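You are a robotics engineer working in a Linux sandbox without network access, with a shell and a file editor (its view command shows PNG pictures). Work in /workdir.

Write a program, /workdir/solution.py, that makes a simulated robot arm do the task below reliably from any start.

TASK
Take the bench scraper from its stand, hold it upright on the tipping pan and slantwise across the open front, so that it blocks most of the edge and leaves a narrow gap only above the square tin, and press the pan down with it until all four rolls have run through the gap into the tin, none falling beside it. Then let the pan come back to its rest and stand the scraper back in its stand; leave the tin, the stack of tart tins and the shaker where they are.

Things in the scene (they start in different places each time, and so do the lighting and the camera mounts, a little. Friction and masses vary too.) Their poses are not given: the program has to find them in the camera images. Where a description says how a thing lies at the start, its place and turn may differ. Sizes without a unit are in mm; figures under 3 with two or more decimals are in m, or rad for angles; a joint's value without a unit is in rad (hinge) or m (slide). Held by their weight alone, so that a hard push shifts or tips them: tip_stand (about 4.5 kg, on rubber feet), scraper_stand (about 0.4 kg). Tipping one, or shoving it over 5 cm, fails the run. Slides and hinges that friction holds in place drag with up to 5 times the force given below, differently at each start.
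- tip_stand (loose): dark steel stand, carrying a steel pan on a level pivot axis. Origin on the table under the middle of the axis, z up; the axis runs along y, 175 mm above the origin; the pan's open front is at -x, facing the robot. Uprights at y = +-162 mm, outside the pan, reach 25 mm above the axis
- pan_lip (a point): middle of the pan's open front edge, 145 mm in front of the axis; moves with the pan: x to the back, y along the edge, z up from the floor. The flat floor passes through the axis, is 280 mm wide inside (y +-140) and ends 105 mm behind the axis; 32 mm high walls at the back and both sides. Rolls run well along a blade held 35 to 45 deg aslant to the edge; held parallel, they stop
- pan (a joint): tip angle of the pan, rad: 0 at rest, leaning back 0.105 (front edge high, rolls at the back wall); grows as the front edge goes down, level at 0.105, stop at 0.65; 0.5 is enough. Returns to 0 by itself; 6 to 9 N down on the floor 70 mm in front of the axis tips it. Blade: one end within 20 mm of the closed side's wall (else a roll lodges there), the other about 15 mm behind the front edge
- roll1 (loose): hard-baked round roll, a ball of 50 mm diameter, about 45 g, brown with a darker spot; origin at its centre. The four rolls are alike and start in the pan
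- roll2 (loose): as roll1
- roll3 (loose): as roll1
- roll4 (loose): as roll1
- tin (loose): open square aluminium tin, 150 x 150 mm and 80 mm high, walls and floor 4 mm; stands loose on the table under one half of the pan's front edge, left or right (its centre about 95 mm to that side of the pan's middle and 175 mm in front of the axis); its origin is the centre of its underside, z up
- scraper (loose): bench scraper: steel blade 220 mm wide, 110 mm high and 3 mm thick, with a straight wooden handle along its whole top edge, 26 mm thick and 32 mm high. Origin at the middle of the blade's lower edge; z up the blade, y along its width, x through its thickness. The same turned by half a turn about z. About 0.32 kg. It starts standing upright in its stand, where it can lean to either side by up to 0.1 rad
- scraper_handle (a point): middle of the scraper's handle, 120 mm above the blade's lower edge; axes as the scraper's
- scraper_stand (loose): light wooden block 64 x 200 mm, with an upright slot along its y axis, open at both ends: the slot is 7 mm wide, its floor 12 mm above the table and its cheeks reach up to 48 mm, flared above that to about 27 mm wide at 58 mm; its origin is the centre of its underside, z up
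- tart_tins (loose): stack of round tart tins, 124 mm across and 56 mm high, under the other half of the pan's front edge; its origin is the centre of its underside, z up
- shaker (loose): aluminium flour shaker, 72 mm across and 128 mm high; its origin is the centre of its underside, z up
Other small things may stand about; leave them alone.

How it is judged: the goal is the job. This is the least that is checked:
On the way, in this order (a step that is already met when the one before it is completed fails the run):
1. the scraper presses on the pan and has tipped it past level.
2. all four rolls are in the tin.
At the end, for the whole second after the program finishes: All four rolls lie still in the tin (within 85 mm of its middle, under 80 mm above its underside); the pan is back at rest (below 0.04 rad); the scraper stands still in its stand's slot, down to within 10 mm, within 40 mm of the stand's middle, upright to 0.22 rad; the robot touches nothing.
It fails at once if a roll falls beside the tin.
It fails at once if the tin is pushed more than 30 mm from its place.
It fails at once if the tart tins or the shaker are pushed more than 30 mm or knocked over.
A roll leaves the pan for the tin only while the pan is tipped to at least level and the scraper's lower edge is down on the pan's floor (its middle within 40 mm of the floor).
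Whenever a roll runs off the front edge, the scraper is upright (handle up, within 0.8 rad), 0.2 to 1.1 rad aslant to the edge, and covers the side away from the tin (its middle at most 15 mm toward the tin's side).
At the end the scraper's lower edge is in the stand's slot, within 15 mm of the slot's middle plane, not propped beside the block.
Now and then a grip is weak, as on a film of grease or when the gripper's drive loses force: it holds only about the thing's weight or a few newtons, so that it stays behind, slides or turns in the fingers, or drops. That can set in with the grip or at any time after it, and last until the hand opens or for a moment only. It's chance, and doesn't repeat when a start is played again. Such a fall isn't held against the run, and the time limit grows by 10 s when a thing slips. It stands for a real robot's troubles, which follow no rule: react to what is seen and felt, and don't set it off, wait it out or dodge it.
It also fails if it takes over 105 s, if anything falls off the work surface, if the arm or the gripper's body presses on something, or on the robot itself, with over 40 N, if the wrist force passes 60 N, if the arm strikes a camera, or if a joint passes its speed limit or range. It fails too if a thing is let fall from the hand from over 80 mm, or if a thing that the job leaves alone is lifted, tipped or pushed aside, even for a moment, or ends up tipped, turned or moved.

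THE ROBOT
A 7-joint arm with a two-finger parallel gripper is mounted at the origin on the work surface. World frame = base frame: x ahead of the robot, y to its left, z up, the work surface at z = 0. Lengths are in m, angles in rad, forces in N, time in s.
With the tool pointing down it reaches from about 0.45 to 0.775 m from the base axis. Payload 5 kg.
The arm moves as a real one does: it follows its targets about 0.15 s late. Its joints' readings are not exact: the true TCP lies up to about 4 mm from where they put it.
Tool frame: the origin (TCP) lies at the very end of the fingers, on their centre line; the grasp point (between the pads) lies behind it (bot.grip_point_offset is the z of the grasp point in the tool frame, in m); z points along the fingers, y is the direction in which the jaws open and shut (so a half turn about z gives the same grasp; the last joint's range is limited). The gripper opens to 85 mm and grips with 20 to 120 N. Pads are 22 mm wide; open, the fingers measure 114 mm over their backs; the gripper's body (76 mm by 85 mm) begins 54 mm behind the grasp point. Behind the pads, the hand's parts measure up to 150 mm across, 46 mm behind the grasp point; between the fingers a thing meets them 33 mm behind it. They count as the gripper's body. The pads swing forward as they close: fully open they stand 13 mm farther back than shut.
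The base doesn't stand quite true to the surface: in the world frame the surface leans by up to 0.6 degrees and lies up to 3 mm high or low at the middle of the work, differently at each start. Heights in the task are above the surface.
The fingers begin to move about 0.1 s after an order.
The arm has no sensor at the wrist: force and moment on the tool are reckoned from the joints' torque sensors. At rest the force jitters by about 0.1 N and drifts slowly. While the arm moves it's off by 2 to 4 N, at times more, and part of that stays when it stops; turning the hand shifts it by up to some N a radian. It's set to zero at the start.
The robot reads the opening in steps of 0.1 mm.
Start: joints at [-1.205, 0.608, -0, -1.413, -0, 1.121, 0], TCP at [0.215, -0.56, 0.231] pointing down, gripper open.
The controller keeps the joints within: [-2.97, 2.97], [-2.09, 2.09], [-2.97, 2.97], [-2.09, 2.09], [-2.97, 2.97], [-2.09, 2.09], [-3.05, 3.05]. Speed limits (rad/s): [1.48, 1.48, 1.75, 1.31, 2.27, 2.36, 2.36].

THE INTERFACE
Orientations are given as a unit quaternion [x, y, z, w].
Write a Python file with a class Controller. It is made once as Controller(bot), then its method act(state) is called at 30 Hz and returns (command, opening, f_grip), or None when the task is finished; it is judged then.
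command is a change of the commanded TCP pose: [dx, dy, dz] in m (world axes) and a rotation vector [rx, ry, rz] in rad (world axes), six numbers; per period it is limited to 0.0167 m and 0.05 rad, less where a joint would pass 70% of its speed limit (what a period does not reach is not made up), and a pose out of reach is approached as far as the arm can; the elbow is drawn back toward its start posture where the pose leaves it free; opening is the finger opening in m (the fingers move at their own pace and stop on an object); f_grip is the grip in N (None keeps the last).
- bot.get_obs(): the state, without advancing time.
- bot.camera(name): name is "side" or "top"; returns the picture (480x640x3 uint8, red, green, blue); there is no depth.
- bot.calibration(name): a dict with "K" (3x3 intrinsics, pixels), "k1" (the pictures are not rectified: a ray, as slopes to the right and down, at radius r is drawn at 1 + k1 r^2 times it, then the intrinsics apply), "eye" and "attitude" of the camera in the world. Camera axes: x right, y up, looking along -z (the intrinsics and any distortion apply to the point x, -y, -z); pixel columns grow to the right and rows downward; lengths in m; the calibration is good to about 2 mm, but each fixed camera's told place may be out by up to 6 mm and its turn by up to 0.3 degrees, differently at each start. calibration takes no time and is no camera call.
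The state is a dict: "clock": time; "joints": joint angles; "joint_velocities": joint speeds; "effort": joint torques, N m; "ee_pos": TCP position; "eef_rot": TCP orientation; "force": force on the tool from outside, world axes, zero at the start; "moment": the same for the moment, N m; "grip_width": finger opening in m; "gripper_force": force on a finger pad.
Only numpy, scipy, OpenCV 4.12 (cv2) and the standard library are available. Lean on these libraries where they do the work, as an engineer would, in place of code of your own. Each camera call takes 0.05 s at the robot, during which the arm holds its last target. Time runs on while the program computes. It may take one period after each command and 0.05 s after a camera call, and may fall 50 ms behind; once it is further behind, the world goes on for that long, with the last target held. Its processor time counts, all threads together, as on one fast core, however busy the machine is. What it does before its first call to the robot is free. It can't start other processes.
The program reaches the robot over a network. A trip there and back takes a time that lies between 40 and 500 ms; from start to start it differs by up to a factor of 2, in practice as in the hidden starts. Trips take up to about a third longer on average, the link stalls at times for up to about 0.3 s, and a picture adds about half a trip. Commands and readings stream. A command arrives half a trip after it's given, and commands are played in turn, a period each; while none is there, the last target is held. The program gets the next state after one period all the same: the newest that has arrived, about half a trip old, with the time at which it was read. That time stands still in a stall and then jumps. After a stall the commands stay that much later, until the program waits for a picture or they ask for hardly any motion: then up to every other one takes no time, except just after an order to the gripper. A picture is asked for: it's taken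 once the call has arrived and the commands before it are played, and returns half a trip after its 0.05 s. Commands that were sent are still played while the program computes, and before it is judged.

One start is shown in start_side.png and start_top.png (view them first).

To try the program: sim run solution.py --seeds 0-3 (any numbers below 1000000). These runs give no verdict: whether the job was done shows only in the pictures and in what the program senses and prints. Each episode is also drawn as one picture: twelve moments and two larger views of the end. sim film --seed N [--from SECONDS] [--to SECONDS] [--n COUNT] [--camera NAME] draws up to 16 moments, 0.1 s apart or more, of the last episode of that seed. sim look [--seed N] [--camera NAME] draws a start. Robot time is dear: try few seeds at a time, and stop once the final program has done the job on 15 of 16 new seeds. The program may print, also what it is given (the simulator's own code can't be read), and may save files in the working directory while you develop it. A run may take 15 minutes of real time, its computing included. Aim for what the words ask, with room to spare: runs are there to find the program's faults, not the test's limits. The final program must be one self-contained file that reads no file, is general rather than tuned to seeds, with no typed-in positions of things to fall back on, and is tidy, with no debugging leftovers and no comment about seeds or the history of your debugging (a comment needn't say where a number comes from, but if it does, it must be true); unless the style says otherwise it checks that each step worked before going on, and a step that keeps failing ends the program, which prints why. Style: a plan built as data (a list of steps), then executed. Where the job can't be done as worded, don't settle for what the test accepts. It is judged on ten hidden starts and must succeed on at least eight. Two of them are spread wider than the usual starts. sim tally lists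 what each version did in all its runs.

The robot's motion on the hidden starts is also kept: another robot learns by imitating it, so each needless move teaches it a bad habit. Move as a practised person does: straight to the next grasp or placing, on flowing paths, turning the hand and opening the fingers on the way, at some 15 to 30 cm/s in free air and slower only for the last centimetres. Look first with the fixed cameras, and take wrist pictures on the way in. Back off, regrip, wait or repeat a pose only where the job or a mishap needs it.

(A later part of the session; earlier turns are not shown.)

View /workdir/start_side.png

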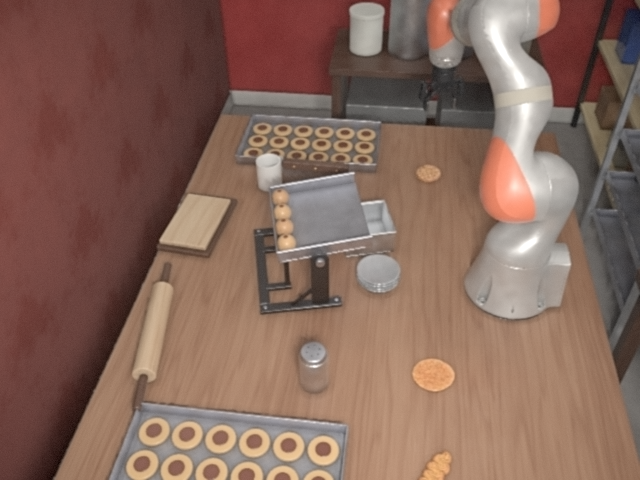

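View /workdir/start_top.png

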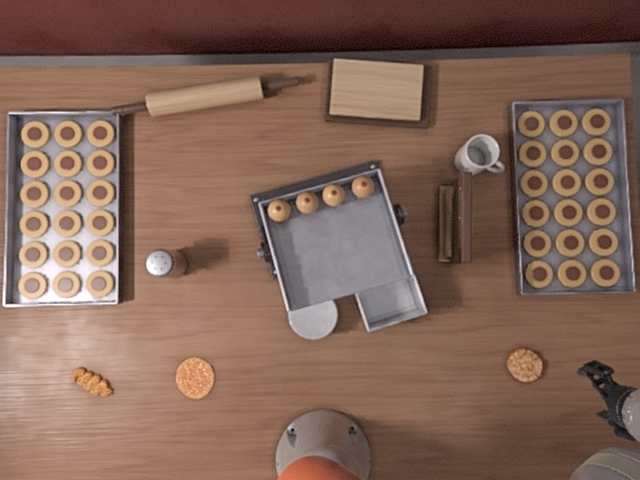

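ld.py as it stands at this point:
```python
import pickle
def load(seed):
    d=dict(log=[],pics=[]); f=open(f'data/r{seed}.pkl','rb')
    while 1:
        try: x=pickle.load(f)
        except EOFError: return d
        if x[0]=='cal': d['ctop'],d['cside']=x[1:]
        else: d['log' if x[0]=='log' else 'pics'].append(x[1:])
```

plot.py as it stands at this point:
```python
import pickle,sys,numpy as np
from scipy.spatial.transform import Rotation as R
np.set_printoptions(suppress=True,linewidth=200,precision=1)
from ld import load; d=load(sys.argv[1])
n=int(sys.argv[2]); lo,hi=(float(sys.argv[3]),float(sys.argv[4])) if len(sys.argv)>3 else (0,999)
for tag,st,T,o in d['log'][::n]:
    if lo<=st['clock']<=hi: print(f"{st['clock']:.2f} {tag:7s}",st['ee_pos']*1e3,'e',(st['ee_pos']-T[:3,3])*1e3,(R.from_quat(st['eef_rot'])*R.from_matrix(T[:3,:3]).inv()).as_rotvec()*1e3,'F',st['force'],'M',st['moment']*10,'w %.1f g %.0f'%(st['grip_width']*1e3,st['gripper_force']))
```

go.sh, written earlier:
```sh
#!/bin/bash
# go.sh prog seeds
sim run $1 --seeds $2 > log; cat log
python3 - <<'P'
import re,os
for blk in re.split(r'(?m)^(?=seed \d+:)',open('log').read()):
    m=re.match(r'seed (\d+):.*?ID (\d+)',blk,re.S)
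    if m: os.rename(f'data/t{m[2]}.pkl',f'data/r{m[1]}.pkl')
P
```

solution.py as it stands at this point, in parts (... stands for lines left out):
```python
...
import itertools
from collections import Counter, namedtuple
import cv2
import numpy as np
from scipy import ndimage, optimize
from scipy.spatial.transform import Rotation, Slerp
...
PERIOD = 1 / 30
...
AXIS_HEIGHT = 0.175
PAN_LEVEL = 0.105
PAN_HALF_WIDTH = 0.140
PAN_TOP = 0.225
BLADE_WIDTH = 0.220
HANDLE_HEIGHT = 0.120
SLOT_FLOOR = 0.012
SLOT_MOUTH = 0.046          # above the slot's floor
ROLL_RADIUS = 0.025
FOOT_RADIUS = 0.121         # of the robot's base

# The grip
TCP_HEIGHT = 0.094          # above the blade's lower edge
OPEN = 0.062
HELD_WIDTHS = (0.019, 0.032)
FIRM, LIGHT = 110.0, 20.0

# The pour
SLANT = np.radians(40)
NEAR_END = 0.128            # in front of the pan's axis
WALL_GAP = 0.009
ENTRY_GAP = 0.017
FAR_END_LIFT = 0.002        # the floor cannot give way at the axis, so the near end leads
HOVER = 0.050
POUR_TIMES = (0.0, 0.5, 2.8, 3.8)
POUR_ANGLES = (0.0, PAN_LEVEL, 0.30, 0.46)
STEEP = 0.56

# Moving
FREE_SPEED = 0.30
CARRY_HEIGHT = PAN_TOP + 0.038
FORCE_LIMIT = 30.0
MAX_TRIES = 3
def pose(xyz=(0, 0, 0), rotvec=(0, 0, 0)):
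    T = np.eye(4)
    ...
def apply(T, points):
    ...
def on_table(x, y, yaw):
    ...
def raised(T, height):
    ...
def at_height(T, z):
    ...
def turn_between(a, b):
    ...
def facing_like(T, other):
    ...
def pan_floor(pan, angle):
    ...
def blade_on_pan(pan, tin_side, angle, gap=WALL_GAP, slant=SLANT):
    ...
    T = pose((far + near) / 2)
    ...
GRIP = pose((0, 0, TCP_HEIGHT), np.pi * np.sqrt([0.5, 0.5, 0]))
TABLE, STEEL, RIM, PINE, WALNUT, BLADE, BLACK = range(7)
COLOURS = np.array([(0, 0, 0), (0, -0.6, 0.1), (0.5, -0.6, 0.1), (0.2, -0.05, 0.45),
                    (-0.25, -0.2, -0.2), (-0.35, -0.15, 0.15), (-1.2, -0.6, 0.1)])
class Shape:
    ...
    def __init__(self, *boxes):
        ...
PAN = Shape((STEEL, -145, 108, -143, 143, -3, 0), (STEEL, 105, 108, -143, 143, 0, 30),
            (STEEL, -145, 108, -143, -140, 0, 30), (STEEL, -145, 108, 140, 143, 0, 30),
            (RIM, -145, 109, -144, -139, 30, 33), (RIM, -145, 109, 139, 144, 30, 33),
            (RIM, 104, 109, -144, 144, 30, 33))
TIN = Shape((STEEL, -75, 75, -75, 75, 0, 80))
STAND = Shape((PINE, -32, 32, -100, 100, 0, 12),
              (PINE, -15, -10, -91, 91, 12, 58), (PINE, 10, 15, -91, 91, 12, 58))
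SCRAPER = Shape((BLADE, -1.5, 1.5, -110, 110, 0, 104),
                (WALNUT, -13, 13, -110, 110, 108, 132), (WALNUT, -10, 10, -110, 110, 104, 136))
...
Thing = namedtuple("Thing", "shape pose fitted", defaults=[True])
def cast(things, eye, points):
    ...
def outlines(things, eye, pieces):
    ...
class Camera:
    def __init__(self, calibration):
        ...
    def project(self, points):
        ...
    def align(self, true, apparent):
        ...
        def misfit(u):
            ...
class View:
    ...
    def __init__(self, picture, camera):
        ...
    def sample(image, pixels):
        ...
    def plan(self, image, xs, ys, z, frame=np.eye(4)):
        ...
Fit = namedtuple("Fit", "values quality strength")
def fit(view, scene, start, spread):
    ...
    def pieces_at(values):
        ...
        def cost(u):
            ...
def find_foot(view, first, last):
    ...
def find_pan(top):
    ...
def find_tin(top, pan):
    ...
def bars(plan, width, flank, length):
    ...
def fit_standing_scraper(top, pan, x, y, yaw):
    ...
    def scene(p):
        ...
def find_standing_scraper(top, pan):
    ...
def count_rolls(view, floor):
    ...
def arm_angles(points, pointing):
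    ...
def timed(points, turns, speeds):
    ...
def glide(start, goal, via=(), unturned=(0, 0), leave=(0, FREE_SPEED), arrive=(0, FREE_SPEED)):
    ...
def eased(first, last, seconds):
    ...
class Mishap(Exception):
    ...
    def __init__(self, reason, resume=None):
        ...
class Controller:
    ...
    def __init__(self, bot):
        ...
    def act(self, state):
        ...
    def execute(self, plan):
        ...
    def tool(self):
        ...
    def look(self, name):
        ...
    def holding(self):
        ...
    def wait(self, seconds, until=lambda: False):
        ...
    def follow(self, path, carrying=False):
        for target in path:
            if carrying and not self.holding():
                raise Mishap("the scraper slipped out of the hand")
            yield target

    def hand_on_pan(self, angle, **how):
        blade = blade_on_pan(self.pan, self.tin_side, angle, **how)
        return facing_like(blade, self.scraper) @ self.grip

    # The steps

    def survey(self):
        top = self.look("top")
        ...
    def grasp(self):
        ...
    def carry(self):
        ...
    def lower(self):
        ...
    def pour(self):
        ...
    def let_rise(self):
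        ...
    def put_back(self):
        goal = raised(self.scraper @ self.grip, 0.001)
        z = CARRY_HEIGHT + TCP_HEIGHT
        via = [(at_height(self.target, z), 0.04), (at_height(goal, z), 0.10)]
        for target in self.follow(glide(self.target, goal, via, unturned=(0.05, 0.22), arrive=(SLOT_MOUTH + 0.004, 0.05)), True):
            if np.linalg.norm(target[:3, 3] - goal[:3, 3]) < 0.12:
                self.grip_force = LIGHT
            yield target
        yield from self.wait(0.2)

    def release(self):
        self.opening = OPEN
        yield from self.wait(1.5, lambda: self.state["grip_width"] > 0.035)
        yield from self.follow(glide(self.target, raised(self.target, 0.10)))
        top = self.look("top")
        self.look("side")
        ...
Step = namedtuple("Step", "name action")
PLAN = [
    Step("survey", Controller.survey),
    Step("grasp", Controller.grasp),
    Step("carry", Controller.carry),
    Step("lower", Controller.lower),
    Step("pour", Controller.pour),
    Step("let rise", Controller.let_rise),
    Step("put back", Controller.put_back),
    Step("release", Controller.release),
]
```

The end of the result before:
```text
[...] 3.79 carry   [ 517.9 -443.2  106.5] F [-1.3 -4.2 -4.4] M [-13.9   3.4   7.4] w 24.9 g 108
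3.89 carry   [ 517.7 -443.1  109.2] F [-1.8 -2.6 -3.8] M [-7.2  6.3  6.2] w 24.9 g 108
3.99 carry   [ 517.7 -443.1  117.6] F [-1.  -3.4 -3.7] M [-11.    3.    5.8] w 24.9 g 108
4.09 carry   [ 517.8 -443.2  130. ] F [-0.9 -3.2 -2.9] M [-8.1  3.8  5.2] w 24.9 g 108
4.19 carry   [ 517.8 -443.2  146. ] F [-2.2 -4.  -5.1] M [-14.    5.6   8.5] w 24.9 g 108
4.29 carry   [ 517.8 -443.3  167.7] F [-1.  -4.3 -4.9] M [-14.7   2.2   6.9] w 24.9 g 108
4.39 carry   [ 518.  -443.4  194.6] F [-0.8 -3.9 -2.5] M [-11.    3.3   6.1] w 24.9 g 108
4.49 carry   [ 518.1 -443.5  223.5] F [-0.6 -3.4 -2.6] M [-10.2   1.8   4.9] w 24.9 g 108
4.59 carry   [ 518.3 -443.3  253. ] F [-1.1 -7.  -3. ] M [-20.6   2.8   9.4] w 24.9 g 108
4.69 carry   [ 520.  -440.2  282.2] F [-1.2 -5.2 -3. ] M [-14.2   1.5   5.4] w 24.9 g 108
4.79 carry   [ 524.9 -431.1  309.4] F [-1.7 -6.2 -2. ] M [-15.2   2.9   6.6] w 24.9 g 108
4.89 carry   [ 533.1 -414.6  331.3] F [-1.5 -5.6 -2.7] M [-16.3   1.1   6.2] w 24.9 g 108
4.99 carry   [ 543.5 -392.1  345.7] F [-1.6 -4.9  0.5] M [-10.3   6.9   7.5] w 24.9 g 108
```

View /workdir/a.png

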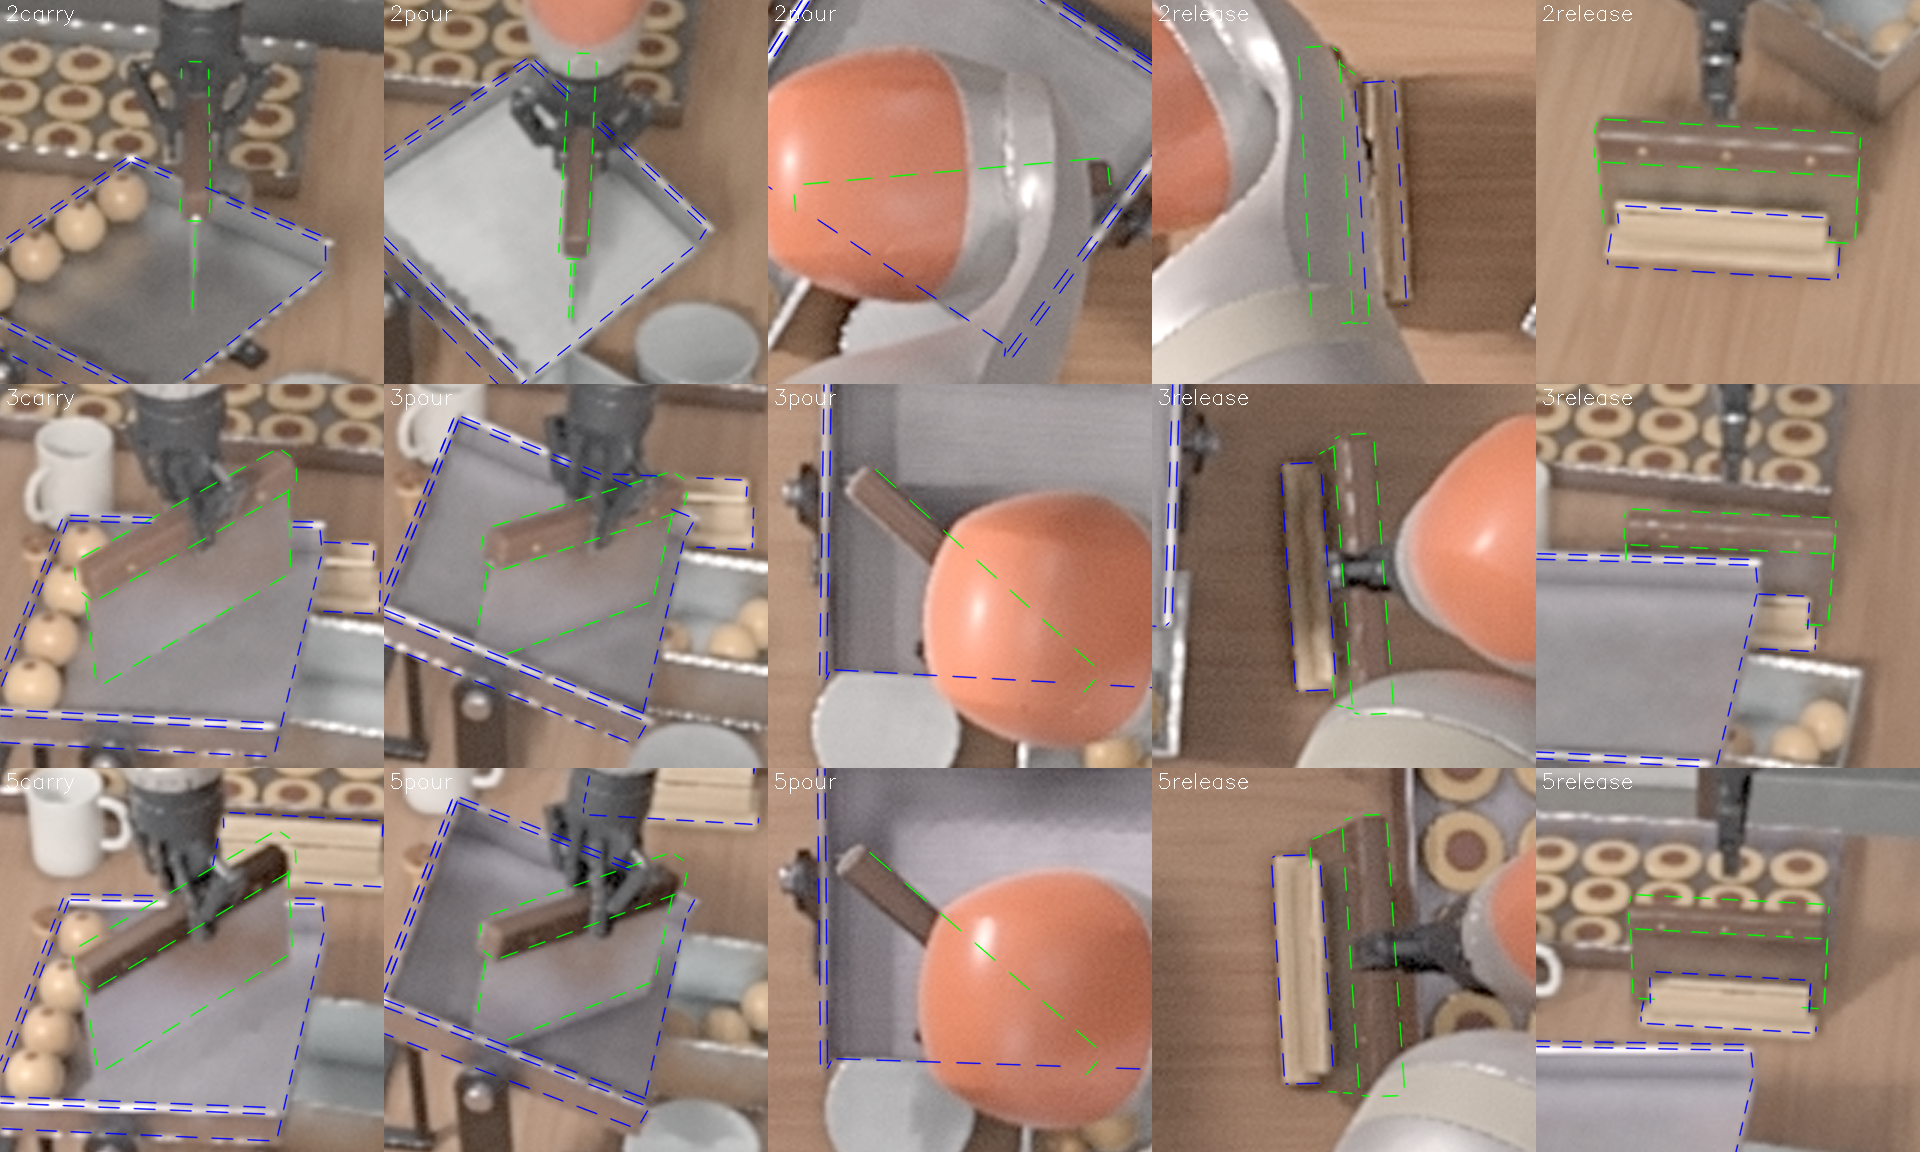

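```bash
cd /workdir; cat > t6.py <<'E'
from ld import load
import numpy as np
from solution import pose
np.set_printoptions(suppress=True,linewidth=200,precision=2)
def jac(q):
    T=np.eye(4);ax=[];o=[]
    for qi,a,d in zip(q,[(0,0,1),(0,1,0),(0,0,1),(0,-1,0),(0,0,1),(0,1,0),(0,0,1)],[0,.36,0,.42,0,.4,0]):
        T=T@pose((0,0,d)); ax.append(T[:3,:3]@a);o.append(T[:3,3]); T=T@pose(rotvec=np.array(a)*qi)
    p=(T@pose((0,0,.2994)))[:3,3]
    return p,np.array([np.r_[np.cross(a,p-x),a] for a,x in zip(ax,o)])
d=load(5); L=[x[1] for x in d['log']]
g=lambda a,b:[s for s in L if a<s['clock']<b]
ref=np.mean([s['effort'] for s in g(7.7,7.93)],0)
for a in(8.1,8.5,9.2,9.7,10,11.4):
    S=g(a,a+.15); e=np.mean([s['effort'] for s in S],0)-ref; p,J=jac(S[0]['joints'])
    print(a,e,-np.linalg.lstsq(J,e,rcond=None)[0],p-S[0]['ee_pos'])
E
python3 t6.py; sim film --seed 4 --from 5.6 --to 6.55 --n 6 --camera side
```

View /workdir/pics/part_2_5.png

```text
8.1 [  1.65  23.21   0.81 -15.39   0.65  -0.6   -0.34] [ 2.42 -2.04 42.04  0.02  0.7  -0.44] [ 0. -0.  0.]
8.5 [  5.49  28.74   1.73 -14.87   0.51   0.44  -0.08] [-13.37 -11.2   45.44   3.3   -4.43   0.17] [ 0. -0.  0.]
9.2 [  3.82  28.45   1.29 -15.93   0.5    0.11  -0.06] [-9.38 -7.73 48.2   1.57 -2.49  0.06] [ 0. -0.  0.]
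9.7 [ 1.95 18.26  0.08 -9.29  0.15 -0.04 -0.1 ] [-9.16 -4.12 30.53  0.88 -2.23  0.  ] [ 0. -0.  0.]
10 [ 1.42 11.31  0.2  -5.13  0.94  0.07  0.1 ] [-7.62 -3.16 18.06 -0.05 -2.1   0.15] [ 0. -0.  0.]
11.4 [ 0.5  12.59 -0.58 -4.23  0.61 -0.51  0.03] [-12.72  -1.31  21.12  -0.86  -2.45  -0.26] [ 0. -0.  0.]
picture: /workdir/pics/part_3_4.png
```

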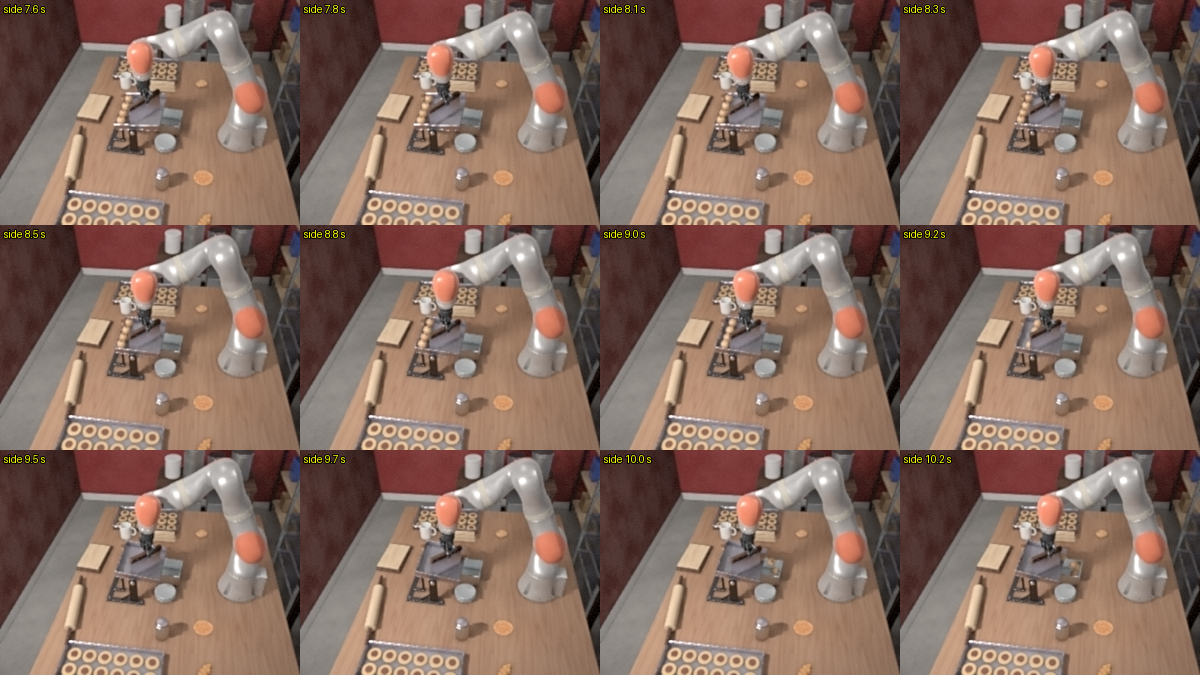

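```bash
cd /workdir; sed -i 's/^TCP_HEIGHT = 0.094/TCP_HEIGHT = 0.105/; s/^FAR_END_LIFT = 0.002/FAR_END_LIFT = 0.010/; s/^FIRM, LIGHT = 110.0/FIRM, LIGHT = 120.0/' solution.py
python3 - <<'E'
s=open('solution.py').read()
s=s.replace("goal = raised(self.scraper @ self.grip, 0.001)","goal = raised(self.scraper @ self.grip, 0.016)")
s=s.replace("""            yield target
        yield from self.wait(0.2)
""","""            yield target
        self.look('side')
        self.opening=0.0258
        yield from self.wait(0.6)
        f0=self.state['force'][2]
        for k in range(130):
            yield raised(self.target,-0.00015)
            if self.state['force'][2]-f0>22: break
        yield from self.wait(0.3)
""")
open('dev.py','w').write(s+open('tail.py').read())
E
./go.sh dev.py 2,4,5; for s in 2 4 5; do echo $s; python3 plot.py $s 7 3 30| sed 's/ e .*F/ F/' | awk '$2!="carry" || NR<12' | grep -v 'put back.* 3[0-9][0-9].[0-9]\] F'; done
```

```text
seed 2: stopped at 19.52 s: the force at the wrist passed 60 N (19.52 s, 0.33 s of it while the program computed)
  peaks (forces smoothed over 0.04 s; joint_speed as a share of its limit): {'wrist_N': 64.18, 'joint_speed': 0.36}
  printed:
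    ID 4441100
    side 0
    top 0
seed 4: ran (26.63 s, 0.47 s of it while the program computed)
  peaks (forces smoothed over 0.04 s; joint_speed as a share of its limit): {'wrist_N': 31.49, 'joint_speed': 0.34}
  printed:
    ID 4452715
    side 0
    top 0
    0
    Done: the pan is empty and at rest, the scraper is in its stand
seed 5: ran (25.7 s, 0.37 s of it while the program computed)
  peaks (forces smoothed over 0.04 s; joint_speed as a share of its limit): {'wrist_N': 30.39, 'joint_speed': 0.36}
  printed:
    ID 4471300
    side 0
    top 0
    0
    Done: the pan is empty and at rest, the scraper is in its stand
seed 2 drawn, picture: /workdir/pics/film_29_2.png
seed 4 drawn, picture: /workdir/pics/film_29_4.png
seed 5 drawn, picture: /workdir/pics/film_29_5.png
3 run
2
3.18 grasp   [ 580.3 -189.2  285. ] F [ 0.7 -0.7  1.2] M [-0.4  0.6  0.5] w 62.0 g 0
3.42 grasp   [ 601.1 -122.6  285. ] F [ 1.4 -1.  -1.1] M [ 0.8 -0.2  1.1] w 62.0 g 0
3.65 grasp   [614.3 -54.  285. ] F [ 0.2  0.3 -1.4] M [ 0.9 -0.7 -0.1] w 62.0 g 0
3.88 grasp   [619.6  15.6 285. ] F [ 0.9  0.7 -0.3] M [ 0.1 -0.3  0.5] w 62.0 g 0
4.12 grasp   [617.1  85.3 285. ] F [-0.9  0.6  0.9] M [-0.8 -0.6 -0.9] w 62.0 g 0
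4.35 grasp   [606.8 154.4 285. ] F [0.8 1.  0. ] M [-0.4 -0.   0.5] w 62.0 g 0
4.58 grasp   [588.9 221.7 282.8] F [-0.   1.4  0.6] M [-0.1 -0.2 -0.3] w 62.0 g 0
4.82 grasp   [566.1 281.6 259.3] F [0.4 2.6 2.4] M [-0.6  0.4  0.6] w 62.0 g 0
5.05 grasp   [550.8 314.1 203.3] F [-1.2  1.4 -0.2] M [ 0.5  0.1 -0.4] w 62.0 g 0
5.28 grasp   [547.6 319.3 151.2] F [-0.8  1.8 -1. ] M [-0.5 -0.2 -0.5] w 62.0 g 0
5.52 grasp   [547.4 319.5 123.2] F [-0.9  1.9 -1. ] M [-0.7 -0.4 -0.8] w 62.0 g 0
5.75 grasp   [547.4 319.5 117.3] F [-0.1  0.3  0.7] M [-0.6 -0.1  0.1] w 38.8 g 0
9.31 lower   [ 494.3 -123.   340.9] F [-0.4 -2.2 -3.9] M [ 0.4 -0.7  1.6] w 24.4 g 118
9.54 lower   [ 494.4 -123.   339.6] F [-1.6 -2.9 -2.1] M [ 0.8 -0.7  2.2] w 24.4 g 118
9.78 lower   [ 494.3 -123.2  320.7] F [-0.8 -0.9 -4.2] M [ 0.2 -0.7  0.8] w 24.4 g 118
10.01 pour    [ 492.6 -125.7  303.7] F [-0.3 -1.  -2.7] M [0.  0.4 0.9] w 24.4 g 118
10.24 pour    [ 490.3 -129.1  292.7] F [-0.3 -3.  -4.6] M [ 0.2 -0.6  1.9] w 24.4 g 118
10.47 pour    [ 489.5 -127.4  289.2] F [-1.2 -2.3  0.1] M [ 4.6 -0.4  1.6] w 24.4 g 118
10.71 pour    [ 488.8 -123.9  286.3] F [ 2.3 -0.4  1.6] M [5.1 1.  0.3] w 24.4 g 118
10.94 pour    [ 488.3 -121.6  284.4] F [ 0.4 -2.8  0.5] M [ 7.  -0.6  2.5] w 24.4 g 118
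11.18 pour    [ 488.1 -120.2  283.1] F [ 0.7 -1.   1.9] M [7.  1.2 1. ] w 24.4 g 118
11.41 pour    [ 487.9 -118.8  281.9] F [-0.9 -1.5  2.9] M [7.8 1.7 1.7] w 24.4 g 118
11.64 pour    [ 487.7 -117.5  280.6] F [-0.5 -0.6  0.9] M [7.7 0.7 1. ] w 24.4 g 118
11.88 pour    [ 487.6 -116.1  279.3] F [ 0.6 -1.   2.3] M [7.5 2.7 1.1] w 24.4 g 118
12.11 pour    [ 487.4 -114.8  278. ] F [ 0.3 -0.7 -0.1] M [8.1 1.1 1.2] w 24.4 g 118
12.34 pour    [ 487.3 -113.5  276.7] F [ 0.9 -1.6  0.2] M [7.6 2.4 1.9] w 24.4 g 118
12.57 pour    [ 487.2 -112.3  275.4] F [-0.7 -1.2 -0.5] M [6.2 1.7 1.6] w 24.4 g 118
12.81 pour    [ 487.2 -111.   274.1] F [-0.7 -2.2 -0.9] M [ 3.5 -1.8  2.8] w 24.3 g 124
13.04 pour    [ 487.2 -109.8  272.7] F [ 0.  -0.9 -0.6] M [6.2 1.8 0.8] w 24.3 g 131
13.28 pour    [ 487.2 -107.9  270.6] F [-0.9 -0.8  1.4] M [6.2 2.6 0.4] w 24.2 g 139
13.51 pour    [ 487.4 -105.7  268. ] F [-2.1 -0.9  1.3] M [7.8 2.4 1.3] w 24.2 g 140
13.74 pour    [ 487.6 -103.5  265.3] F [ 0.  -0.7 -0.8] M [7.8 2.3 0.7] w 24.2 g 140
13.97 let rise [ 488.  -101.5  262.7] F [-1.1  0.  -0.5] M [7.5 2.6 0.9] w 24.2 g 140
14.81 let rise [ 488.2 -100.4  261.3] F [-0.1 -0.1  0.1] M [7.3 3.4 0.2] w 24.2 g 140
15.04 let rise [ 487.9 -101.5  262.8] F [-1.6  1.4 -0.2] M [ 7.6  3.3 -0.6] w 24.2 g 140
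15.28 let rise [ 487.2 -106.6  269.1] F [-0.4 -0.5 -2. ] M [6.8 0.9 1.2] w 24.2 g 140
15.51 let rise [ 487.3 -114.7  277.6] F [-1.1  1.1 -0.1] M [ 4.5  0.5 -0.1] w 24.2 g 140
15.74 let rise [ 488.5 -123.   285.3] F [-0.5 -1.4 -1.3] M [ 3.  -1.1 -0.1] w 24.2 g 140
15.97 put back [ 489.7 -128.7  289.9] F [ 0.  -1.4 -2.1] M [-0.1  0.6  0.6] w 24.2 g 139
16.21 put back [ 489.8 -129.7  297.7] F [ 1.1 -1.7 -5. ] M [-0.1 -0.   1.2] w 24.2 g 139
18.54 put back [547.8 319.3 238.6] F [-0.1  1.4 -5.1] M [ 0.4 -0.2 -0.1] w 24.2 g 139
18.77 put back [547.4 319.4 193.5] F [-0.7  2.6 -5.7] M [-0.5 -0.5 -0.4] w 24.2 g 139
19.01 put back [547.4 319.5 176.6] F [-1.9  1.3 -4. ] M [ 0.1 -0.9 -1.3] w 24.2 g 139
19.24 put back [547.4 319.5 164.8] F [ 0.4  1.7 -2.8] M [-0.9 -0.   0.4] w 24.2 g 139
4
3.05 grasp   [ 541.7 -239.7  284.7] F [ 4.3 -0.5 -1.4] M [-0.8 -7.1  0.1] w 62.0 g 0
3.28 grasp   [ 562.7 -173.2  285. ] F [ 2.6  0.7 -0.3] M [ 1.2 -3.8 -0.5] w 62.0 g 0
3.52 grasp   [ 575.6 -104.5  285. ] F [ 3.6 -0.1  0.6] M [-0.2 -4.9  0.4] w 62.0 g 0
3.75 grasp   [580.2 -34.9 285. ] F [ 3.4  0.7 -0.7] M [ 1.2 -5.2  0.3] w 62.0 g 0
3.98 grasp   [576.5  34.9 285. ] F [6.5 0.1 0.2] M [ 0.1 -9.7  1.6] w 62.0 g 0
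4.22 grasp   [564.3 103.6 285. ] F [6.6 0.  0.4] M [-0.1 -9.5  2.1] w 62.0 g 0
4.45 grasp   [543.8 170.4 285. ] F [ 4.2 -0.1 -0.5] M [-0.1 -6.4  1.6] w 62.0 g 0
4.68 grasp   [515.4 234.1 283.6] F [ 6.6 -0.9 -1. ] M [ -0.7 -10.5   3.1] w 62.0 g 0
4.92 grasp   [482.3 289.9 262.7] F [5.6 1.9 2. ] M [ 1.7 -8.7  2.1] w 62.0 g 0
5.15 grasp   [460.3 320.5 207.9] F [5.4 1.5 0.3] M [ 1.1 -9.   2.3] w 62.0 g 0
5.38 grasp   [455.5 325.8 154. ] F [ 4.7  0.8 -0.8] M [ 1.  -7.   1.7] w 62.0 g 0
5.62 grasp   [455.2 326.  124.6] F [ 4.4  0.3 -1.3] M [ 0.6 -6.8  1.7] w 62.0 g 0
5.85 grasp   [455.1 326.  117.4] F [ 5.5  0.2 -0.1] M [ 0.3 -8.5  2.3] w 41.3 g 0
9.16 lower   [577.9 -54.4 340.9] F [ 6.3 -0.  -2.4] M [-0.5 -9.8  3.4] w 24.4 g 118
9.39 lower   [578.  -54.4 337.6] F [ 6.1  1.  -1.1] M [ 1.2 -9.3  2.9] w 24.4 g 118
9.62 lower   [578.2 -53.8 316. ] F [ 7.1 -1.  -3.6] M [ -1.7 -11.    4. ] w 24.4 g 118
9.86 pour    [579.7 -50.6 300.9] F [ 5.8 -0.6 -2.8] M [-1.  -8.9  3.3] w 24.4 g 118
10.09 pour    [580.9 -47.6 291.7] F [6.1 0.  1.6] M [-3.5 -3.7  3.8] w 24.4 g 119
10.32 pour    [578.3 -48.2 288.6] F [ 5.4 -0.2  2.6] M [-3.1 -2.7  2.9] w 24.4 g 119
10.56 pour    [575.1 -49.5 285.8] F [6.4 0.4 0.9] M [-2.2 -5.5  3.6] w 24.4 g 119
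10.79 pour    [573.3 -50.2 284.1] F [ 5.7 -0.5  1. ] M [-3.8 -4.2  3. ] w 24.4 g 119
11.03 pour    [572.  -50.7 282.9] F [6.1 0.6 2.6] M [-1.4 -4.3  2.6] w 24.4 g 119
11.26 pour    [570.7 -51.2 281.6] F [5.  1.7 2.4] M [ 0.5 -2.4  1.8] w 24.4 g 119
11.49 pour    [569.5 -51.8 280.3] F [5.3 1.2 1.7] M [-0.4 -3.2  2.3] w 24.4 g 119
11.72 pour    [568.2 -52.3 279. ] F [7.8 0.6 0.5] M [-0.6 -7.   3.8] w 24.4 g 118
11.96 pour    [567.  -52.9 277.7] F [ 5.9  0.8 -0.1] M [-0.1 -4.7  2.5] w 24.4 g 119
12.19 pour    [565.9 -53.5 276.4] F [ 7.   1.9 -0.5] M [ 2.  -6.3  2.6] w 24.3 g 124
12.43 pour    [564.8 -54.1 275.1] F [ 6.2  1.9 -0. ] M [ 1.2 -5.   2.4] w 24.3 g 129
12.66 pour    [563.7 -54.7 273.8] F [5.5 1.4 1.9] M [-0.2 -2.8  2.3] w 24.2 g 132
12.89 pour    [562.7 -55.3 272.4] F [5.9 2.2 3.5] M [ 4.6 -6.9  2.1] w 24.2 g 134
13.12 pour    [561.1 -56.5 270.2] F [5.  1.6 5.4] M [ 2.9 -6.5  1.6] w 24.2 g 135
13.36 pour    [559.3 -57.8 267.6] F [5.5 1.5 6.1] M [ 2.7 -7.6  2.4] w 24.2 g 135
13.59 pour    [557.6 -59.2 264.9] F [5.  1.3 5.6] M [ 2.5 -7.   2.5] w 24.2 g 135
14.38 let rise [555.6 -61.1 261.5] F [5.6 0.8 5.3] M [ 2.2 -7.5  2.5] w 24.2 g 135
14.61 let rise [555.6 -61.1 261.5] F [5.7 0.6 5.4] M [ 1.7 -8.   2.8] w 24.2 g 135
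14.84 let rise [556.9 -59.7 263.9] F [3.  0.9 3.8] M [ 3.  -3.6  3.9] w 24.2 g 135
15.07 let rise [561.6 -56.  270.9] F [3.4 0.  4.3] M [ 1.8 -4.2  2.8] w 24.2 g 135
15.31 let rise [569.  -52.  279.5] F [5.5 0.8 1.7] M [ 1.6 -7.1  3.1] w 24.2 g 135
15.54 put back [576.5 -48.9 286.7] F [ 6.9 -0.3  1.5] M [-1.1 -8.9  3.8] w 24.2 g 135
15.78 put back [580.8 -47.3 290.3] F [ 5.7  0.7 -1.9] M [ 0.5 -8.3  2.6] w 24.2 g 134
17.41 put back [491.6 275.8 361. ] F [ 4.9 -0.3 -2.6] M [-0.5 -8.1  2.5] w 24.2 g 134
17.88 put back [456.  325.8 252.6] F [ 5.  -0.3 -4.5] M [-0.  -8.1  2.3] w 24.2 g 134
18.11 put back [455.2 326.  200.4] F [ 7.9  0.8 -3.9] M [  0.6 -11.6   3.1] w 24.2 g 134
18.34 put back [455.1 326.  179.4] F [ 8.1 -1.8 -3.4] M [ -2.7 -12.4   4.4] w 24.2 g 134
18.57 put back [455.1 326.  167.3] F [ 5.  -0.4 -3.5] M [-0.3 -7.8  2.2] w 24.2 g 134
18.81 put back [455.1 326.  155.7] F [ 4.7  0.3 -3. ] M [ 0.5 -6.9  1.8] w 24.2 g 134
19.32 put back [455.1 325.9 133.7] F [ 5.9  0.  -3.8] M [ 0.1 -9.2  2.5] w 24.2 g 134
19.55 put back [455.1 326.  132.9] F [ 5.7  0.3 -2.3] M [-0.1 -8.4  2.5] w 25.4 g 52
19.78 put back [455.1 326.  132.9] F [ 5.5  0.6 -2.5] M [ 0.6 -8.3  2.1] w 25.9 g 11
20.02 put back [455.1 326.  132.9] F [ 5.5  0.6 -2.5] M [ 0.8 -8.1  2.2] w 25.9 g 11
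20.25 put back [455.1 326.  132.5] F [ 5.4  0.7 -2.4] M [ 0.8 -8.   2.1] w 25.9 g 11
20.48 put back [455.1 326.  131.5] F [ 6.8  1.3 -2.3] M [  1.9 -10.    2.2] w 25.9 g 11
20.72 put back [455.1 326.  130.5] F [ 5.8  0.5 -2.6] M [ 0.6 -8.6  2.1] w 25.9 g 11
20.95 put back [455.1 326.  129.4] F [ 4.5  0.2 -2.2] M [-0.2 -6.9  1.8] w 25.9 g 11
21.18 put back [455.1 326.  128.4] F [ 3.3  0.3 -1.4] M [-0.2 -4.3  1.3] w 25.9 g 11
21.42 put back [455.1 326.  127.3] F [ 4.1  0.3 -2.4] M [ 0.3 -5.9  1.6] w 25.9 g 11
21.65 put back [455.1 326.  126.3] F [ 4.1  1.6 -1.3] M [ 1.8 -5.7  1.2] w 25.9 g 11
21.88 put back [455.2 326.  125.3] F [3.9 0.6 1.5] M [ 0.6 -6.6  1.5] w 25.9 g 12
22.12 put back [455.2 326.  124.3] F [5.4 1.  0.4] M [ 1.3 -9.5  2. ] w 25.9 g 12
22.35 put back [455.2 326.  123.2] F [5.6 1.7 0.4] M [ 2.6 -9.8  1.9] w 25.9 g 12
22.58 put back [455.2 326.  122.2] F [5.1 0.5 0.2] M [ 0.8 -9.1  2.1] w 25.9 g 12
22.82 put back [455.2 326.  121.1] F [ 5.7  0.8 -0.4] M [  1.4 -10.    2.1] w 25.9 g 12
23.05 put back [455.2 326.  120.1] F [5.8 0.1 0.4] M [ -0.  -10.    2.6] w 25.9 g 12
23.28 put back [455.2 326.1 119.2] F [ 2.4 -1.7 15.5] M [-4.6 -3.2  2.4] w 25.9 g 13
23.52 put back [455.4 326.3 118.8] F [ 0.7 -3.  30.3] M [-7.7  1.7  2.8] w 25.9 g 15
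23.75 release [455.5 326.3 118.4] F [-0.  -3.2 31.6] M [-8.   2.5  2.4] w 25.9 g 15
23.98 release [455.2 326.1 117.6] F [ 3.6 -0.3  0.8] M [-0.7 -5.1  1.6] w 41.6 g 0
24.22 release [455.2 326.  117.9] F [ 4.1 -0.5  0.6] M [-1.2 -5.7  2. ] w 62.0 g 0
24.45 release [455.1 326.  133.7] F [ 4.5  0.3 -2.6] M [ 1.  -7.5  1.9] w 62.0 g 0
24.68 release [455.4 326.2 179.6] F [5.5 0.  1.4] M [-0.2 -8.3  2.5] w 62.0 g 0
5
3.17 grasp   [ 517.8 -443.1  119.2] F [-1.7 -3.8  0.1] M [-10.    6.    7.4] w 60.6 g 0
3.40 grasp   [ 517.9 -443.2  117.1] F [-3.3  0.6  2.6] M [-10.5   6.1   7.1] w 26.3 g 2
3.63 carry   [ 518.  -443.3  117.4] F [-2.8 -2.8  9.1] M [-9.5  7.4  7.2] w 24.1 g 117
3.87 carry   [ 517.7 -443.1  125.3] F [-1.4 -3.7 -2.7] M [-9.   6.   6.5] w 24.0 g 118
4.10 carry   [ 517.8 -443.2  157.3] F [-0.7 -3.2 -3.2] M [-8.7  3.3  4.8] w 24.6 g 69
4.33 carry   [ 518.  -443.5  216. ] F [-1.1 -2.7 -1.2] M [-5.6  5.4  4.9] w 24.8 g 66
4.57 carry   [ 519.3 -441.5  284.8] F [-1.3 -4.  -1.8] M [-8.4  3.4  4.6] w 24.8 g 66
4.80 carry   [ 533.6 -413.4  343.2] F [-1.6 -4.8 -1.7] M [-12.6   2.9   5.8] w 24.8 g 66
5.03 carry   [ 558.1 -355.2  365.7] F [-0.8 -3.1 -1.7] M [-8.6  3.3  5.6] w 24.8 g 66
5.27 carry   [ 578.4 -289.   367.8] F [-0.1 -3.7 -3. ] M [-11.6   0.6   6.1] w 24.8 g 66
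5.50 carry   [ 591.5 -220.6  367.9] F [-0.1 -4.6 -2.3] M [-13.4   1.7   8.5] w 24.8 g 66
6.93 lower   [557.8  69.7 341. ] F [ 0.2 -5.4 -2.7] M [-15.9  -0.5  11.1] w 24.8 g 66
7.17 lower   [557.8  69.8 340. ] F [-0.4 -5.7 -2.2] M [-17.2  -0.1  11.9] w 24.8 g 66
7.40 lower   [557.9  69.9 322.4] F [ 0.  -5.9 -3.7] M [-17.1  -1.6  11.8] w 24.8 g 66
7.63 pour    [557.9  72.6 304.6] F [ 0.3 -4.8 -3. ] M [-13.9  -1.4   9.6] w 24.8 g 66
7.87 pour    [558.2  76.8 293.4] F [-0.  -6.7  5.8] M [-20.9  -2.   12. ] w 24.9 g 66
8.10 pour    [556.9  76.3 289.7] F [ 1.8 -4.1  7.6] M [-13.4  -3.5   6.6] w 25.0 g 66
8.33 pour    [554.3  73.9 286.9] F [ 1.7 -5.3  8.2] M [-16.8  -3.5   8.1] w 25.0 g 66
8.57 pour    [552.5  72.2 284.8] F [ 2.4 -5.1  6.7] M [-15.7  -7.7   7. ] w 25.0 g 66
8.80 pour    [551.5  71.2 283.5] F [ 0.5 -5.8  7.6] M [-18.2   0.6   9.8] w 25.0 g 66
9.03 pour    [550.5  70.2 282.2] F [ 0.2 -5.7  7. ] M [-17.8  -0.1   8.9] w 25.0 g 66
9.27 pour    [549.6  69.2 281. ] F [ 1.7 -5.2  9.1] M [-15.5  -1.6   6.9] w 25.0 g 66
9.50 pour    [548.6  68.2 279.7] F [ 0.4 -6.9  7.2] M [-20.8  -0.9  10. ] w 25.0 g 66
9.73 pour    [547.7  67.2 278.4] F [ 0.7 -5.7  6.7] M [-16.9  -1.5   7.8] w 25.0 g 66
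9.97 pour    [546.8  66.2 277. ] F [ 0.4 -6.5  4.1] M [-20.3  -3.5   8.6] w 25.0 g 66
10.20 pour    [546.   65.3 275.7] F [ 0.1 -5.9  4.2] M [-18.1  -1.4   8.4] w 25.0 g 66
10.43 pour    [545.2  64.3 274.3] F [-0.9 -4.8  3.2] M [-15.6   1.7   7.7] w 25.0 g 66
10.67 pour    [544.5  63.3 273. ] F [-0.2 -5.3  4. ] M [-17.4   0.8   8.4] w 25.0 g 65
10.90 pour    [543.4  61.8 270.9] F [-1.3 -5.6  5.8] M [-17.3   6.   10.1] w 25.0 g 66
11.13 pour    [542.2  59.9 268.4] F [-1.5 -5.8  3.5] M [-19.7   3.1   9.6] w 25.0 g 66
11.37 pour    [541.1  58.  265.7] F [-0.5 -5.3  2.4] M [-18.8  -2.1   7.5] w 25.0 g 66
11.60 pour    [540.2  56.1 263. ] F [-1.5 -4.6  4. ] M [-15.3   3.4   6.8] w 25.0 g 66
12.38 let rise [539.7  55.  261.5] F [-3.8 -6.2  3.8] M [-20.6  10.7  11. ] w 25.0 g 66
12.61 let rise [540.   55.8 262.6] F [-3.4 -7.2  4.1] M [-21.8  11.7  13.4] w 25.0 g 66
12.84 let rise [542.3  60.3 268.7] F [-4.1 -6.3  4.3] M [-18.3   9.8  12.1] w 25.0 g 66
13.07 let rise [546.9  66.7 277.1] F [-1.6 -5.   3.7] M [-15.6   3.   10.7] w 25.0 g 66
13.31 let rise [552.8  72.9 285. ] F [ 0.8 -5.   3.7] M [-15.6  -2.6  11.1] w 25.0 g 66
13.54 put back [557.2  77.  289.9] F [-0.6 -4.3  2.8] M [-14.1  -0.1  11.1] w 25.0 g 66
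13.78 put back [558.   77.7 296.4] F [ 2.1 -4.2 -4.8] M [-12.6  -7.8   8.3] w 25.0 g 65
15.88 put back [ 527.6 -425.6  329. ] F [-1.9 -4.6 -0.5] M [-8.3  5.   5.1] w 25.0 g 65
16.11 put back [ 518.8 -442.4  264.8] F [-1.7 -2.5 -3.4] M [-7.6  4.   4.8] w 25.0 g 65
16.34 put back [ 517.9 -443.2  207.1] F [-0.9 -4.3 -5.5] M [-14.8   1.5   6.5] w 25.0 g 65
16.57 put back [ 517.8 -443.1  181.7] F [ 0.5 -1.2 -2.3] M [-2.5 -0.1  0.9] w 25.0 g 65
16.81 put back [ 517.8 -443.2  169.2] F [-2.7 -4.8 -0.7] M [-11.   10.8  10.2] w 25.0 g 65
17.04 put back [ 517.8 -443.2  157.5] F [-1.5 -4.  -3.6] M [-13.7   3.5   7.3] w 25.0 g 65
17.27 put back [ 517.8 -443.2  145.9] F [-1.  -3.1 -2.7] M [-9.4  3.3  5.6] w 25.0 g 65
17.78 put back [ 517.8 -443.1  132.9] F [-1.  -3.2 -3.9] M [-11.7   1.8   5.6] w 25.0 g 65
18.02 put back [ 517.8 -443.1  132.9] F [-0.8 -3.2 -4.2] M [-12.3   0.6   5. ] w 25.8 g 10
18.25 put back [ 517.8 -443.1  132.9] F [-0.8 -3.3 -4.4] M [-12.6   0.9   5.3] w 25.8 g 10
18.48 put back [ 517.8 -443.2  132.6] F [-0.8 -3.3 -4.3] M [-12.6   0.8   5.4] w 25.8 g 10
18.72 put back [ 517.8 -443.2  131.6] F [-1.3 -3.  -2.8] M [-9.3  3.8  5.7] w 25.8 g 10
18.95 put back [ 517.8 -443.1  130.6] F [-0.7 -3.3 -1.9] M [-8.8  3.2  5.1] w 25.8 g 10
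19.18 put back [ 517.8 -443.2  129.5] F [-2.2 -2.6 -1.7] M [-6.8  8.   7.1] w 25.8 g 10
19.42 put back [ 517.8 -443.1  128.5] F [-0.5 -3.  -1.5] M [-7.4  2.9  4.5] w 25.8 g 10
19.65 put back [ 517.8 -443.1  127.5] F [ 0.7 -3.5 -0.9] M [-7.9  0.   2.9] w 25.8 g 10
19.88 put back [ 517.8 -443.1  126.4] F [-0.  -3.6 -1. ] M [-7.9  2.5  4.4] w 25.8 g 10
20.12 put back [ 517.8 -443.2  125.3] F [-0.3 -3.2 -1.6] M [-8.4  2.2  4.3] w 25.8 g 10
20.35 put back [ 517.8 -443.2  124.3] F [-1.2 -3.5 -1.9] M [-9.2  4.5  6.1] w 25.8 g 10
20.58 put back [ 517.8 -443.1  123.3] F [ 0.2 -3.4 -1.9] M [-9.1  0.4  3.9] w 25.8 g 10
20.82 put back [ 517.8 -443.2  122.2] F [-0.7 -4.4 -1.8] M [-12.    3.3   6.4] w 25.8 g 10
21.05 put back [ 517.8 -443.1  121.1] F [-0.4 -4.4 -1.2] M [-11.3   2.4   5.8] w 25.8 g 10
21.28 put back [ 517.9 -443.2  120.2] F [ 0.3 -4.6  2. ] M [-10.3  -0.6   4.4] w 25.8 g 10
21.52 put back [ 517.9 -443.2  119.2] F [ 0.7 -3.4  1.3] M [-7.5 -2.8  2. ] w 25.8 g 10
21.75 put back [ 517.9 -443.2  118.1] F [-0.1 -3.2  0.8] M [-8.4 -1.1  3.4] w 25.8 g 10
21.98 put back [ 517.9 -443.2  117.1] F [-0.  -2.8  0.3] M [-8.1 -1.8  2.6] w 25.8 g 10
22.22 put back [ 517.9 -443.2  116. ] F [-1.1 -2.2  3. ] M [-7.1  0.   2.6] w 25.8 g 11
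22.45 put back [ 517.9 -443.5  115.8] F [-5.9 -0.5 25. ] M [ 0.3 12.2  2.4] w 25.9 g 13
22.68 release [ 518.1 -443.6  115.3] F [-6.7  0.1 31. ] M [ 1.9 14.7  3.5] w 25.9 g 14
22.92 release [ 518.1 -443.6  115.2] F [-6.1  0.3 29.9] M [ 2.2 13.7  3.6] w 25.9 g 14
23.15 release [ 517.9 -443.2  114. ] F [-0.5 -2.5 -0.5] M [-8.2  0.7  3.5] w 56.5 g 0
23.38 release [ 517.8 -443.1  117.3] F [-1.3 -3.9  0.7] M [-9.1  6.   6.8] w 62.0 g 0
23.62 release [ 517.9 -443.2  147.3] F [-0.9 -2.9 -2.1] M [-10.3   1.5   5.1] w 62.0 g 0
```

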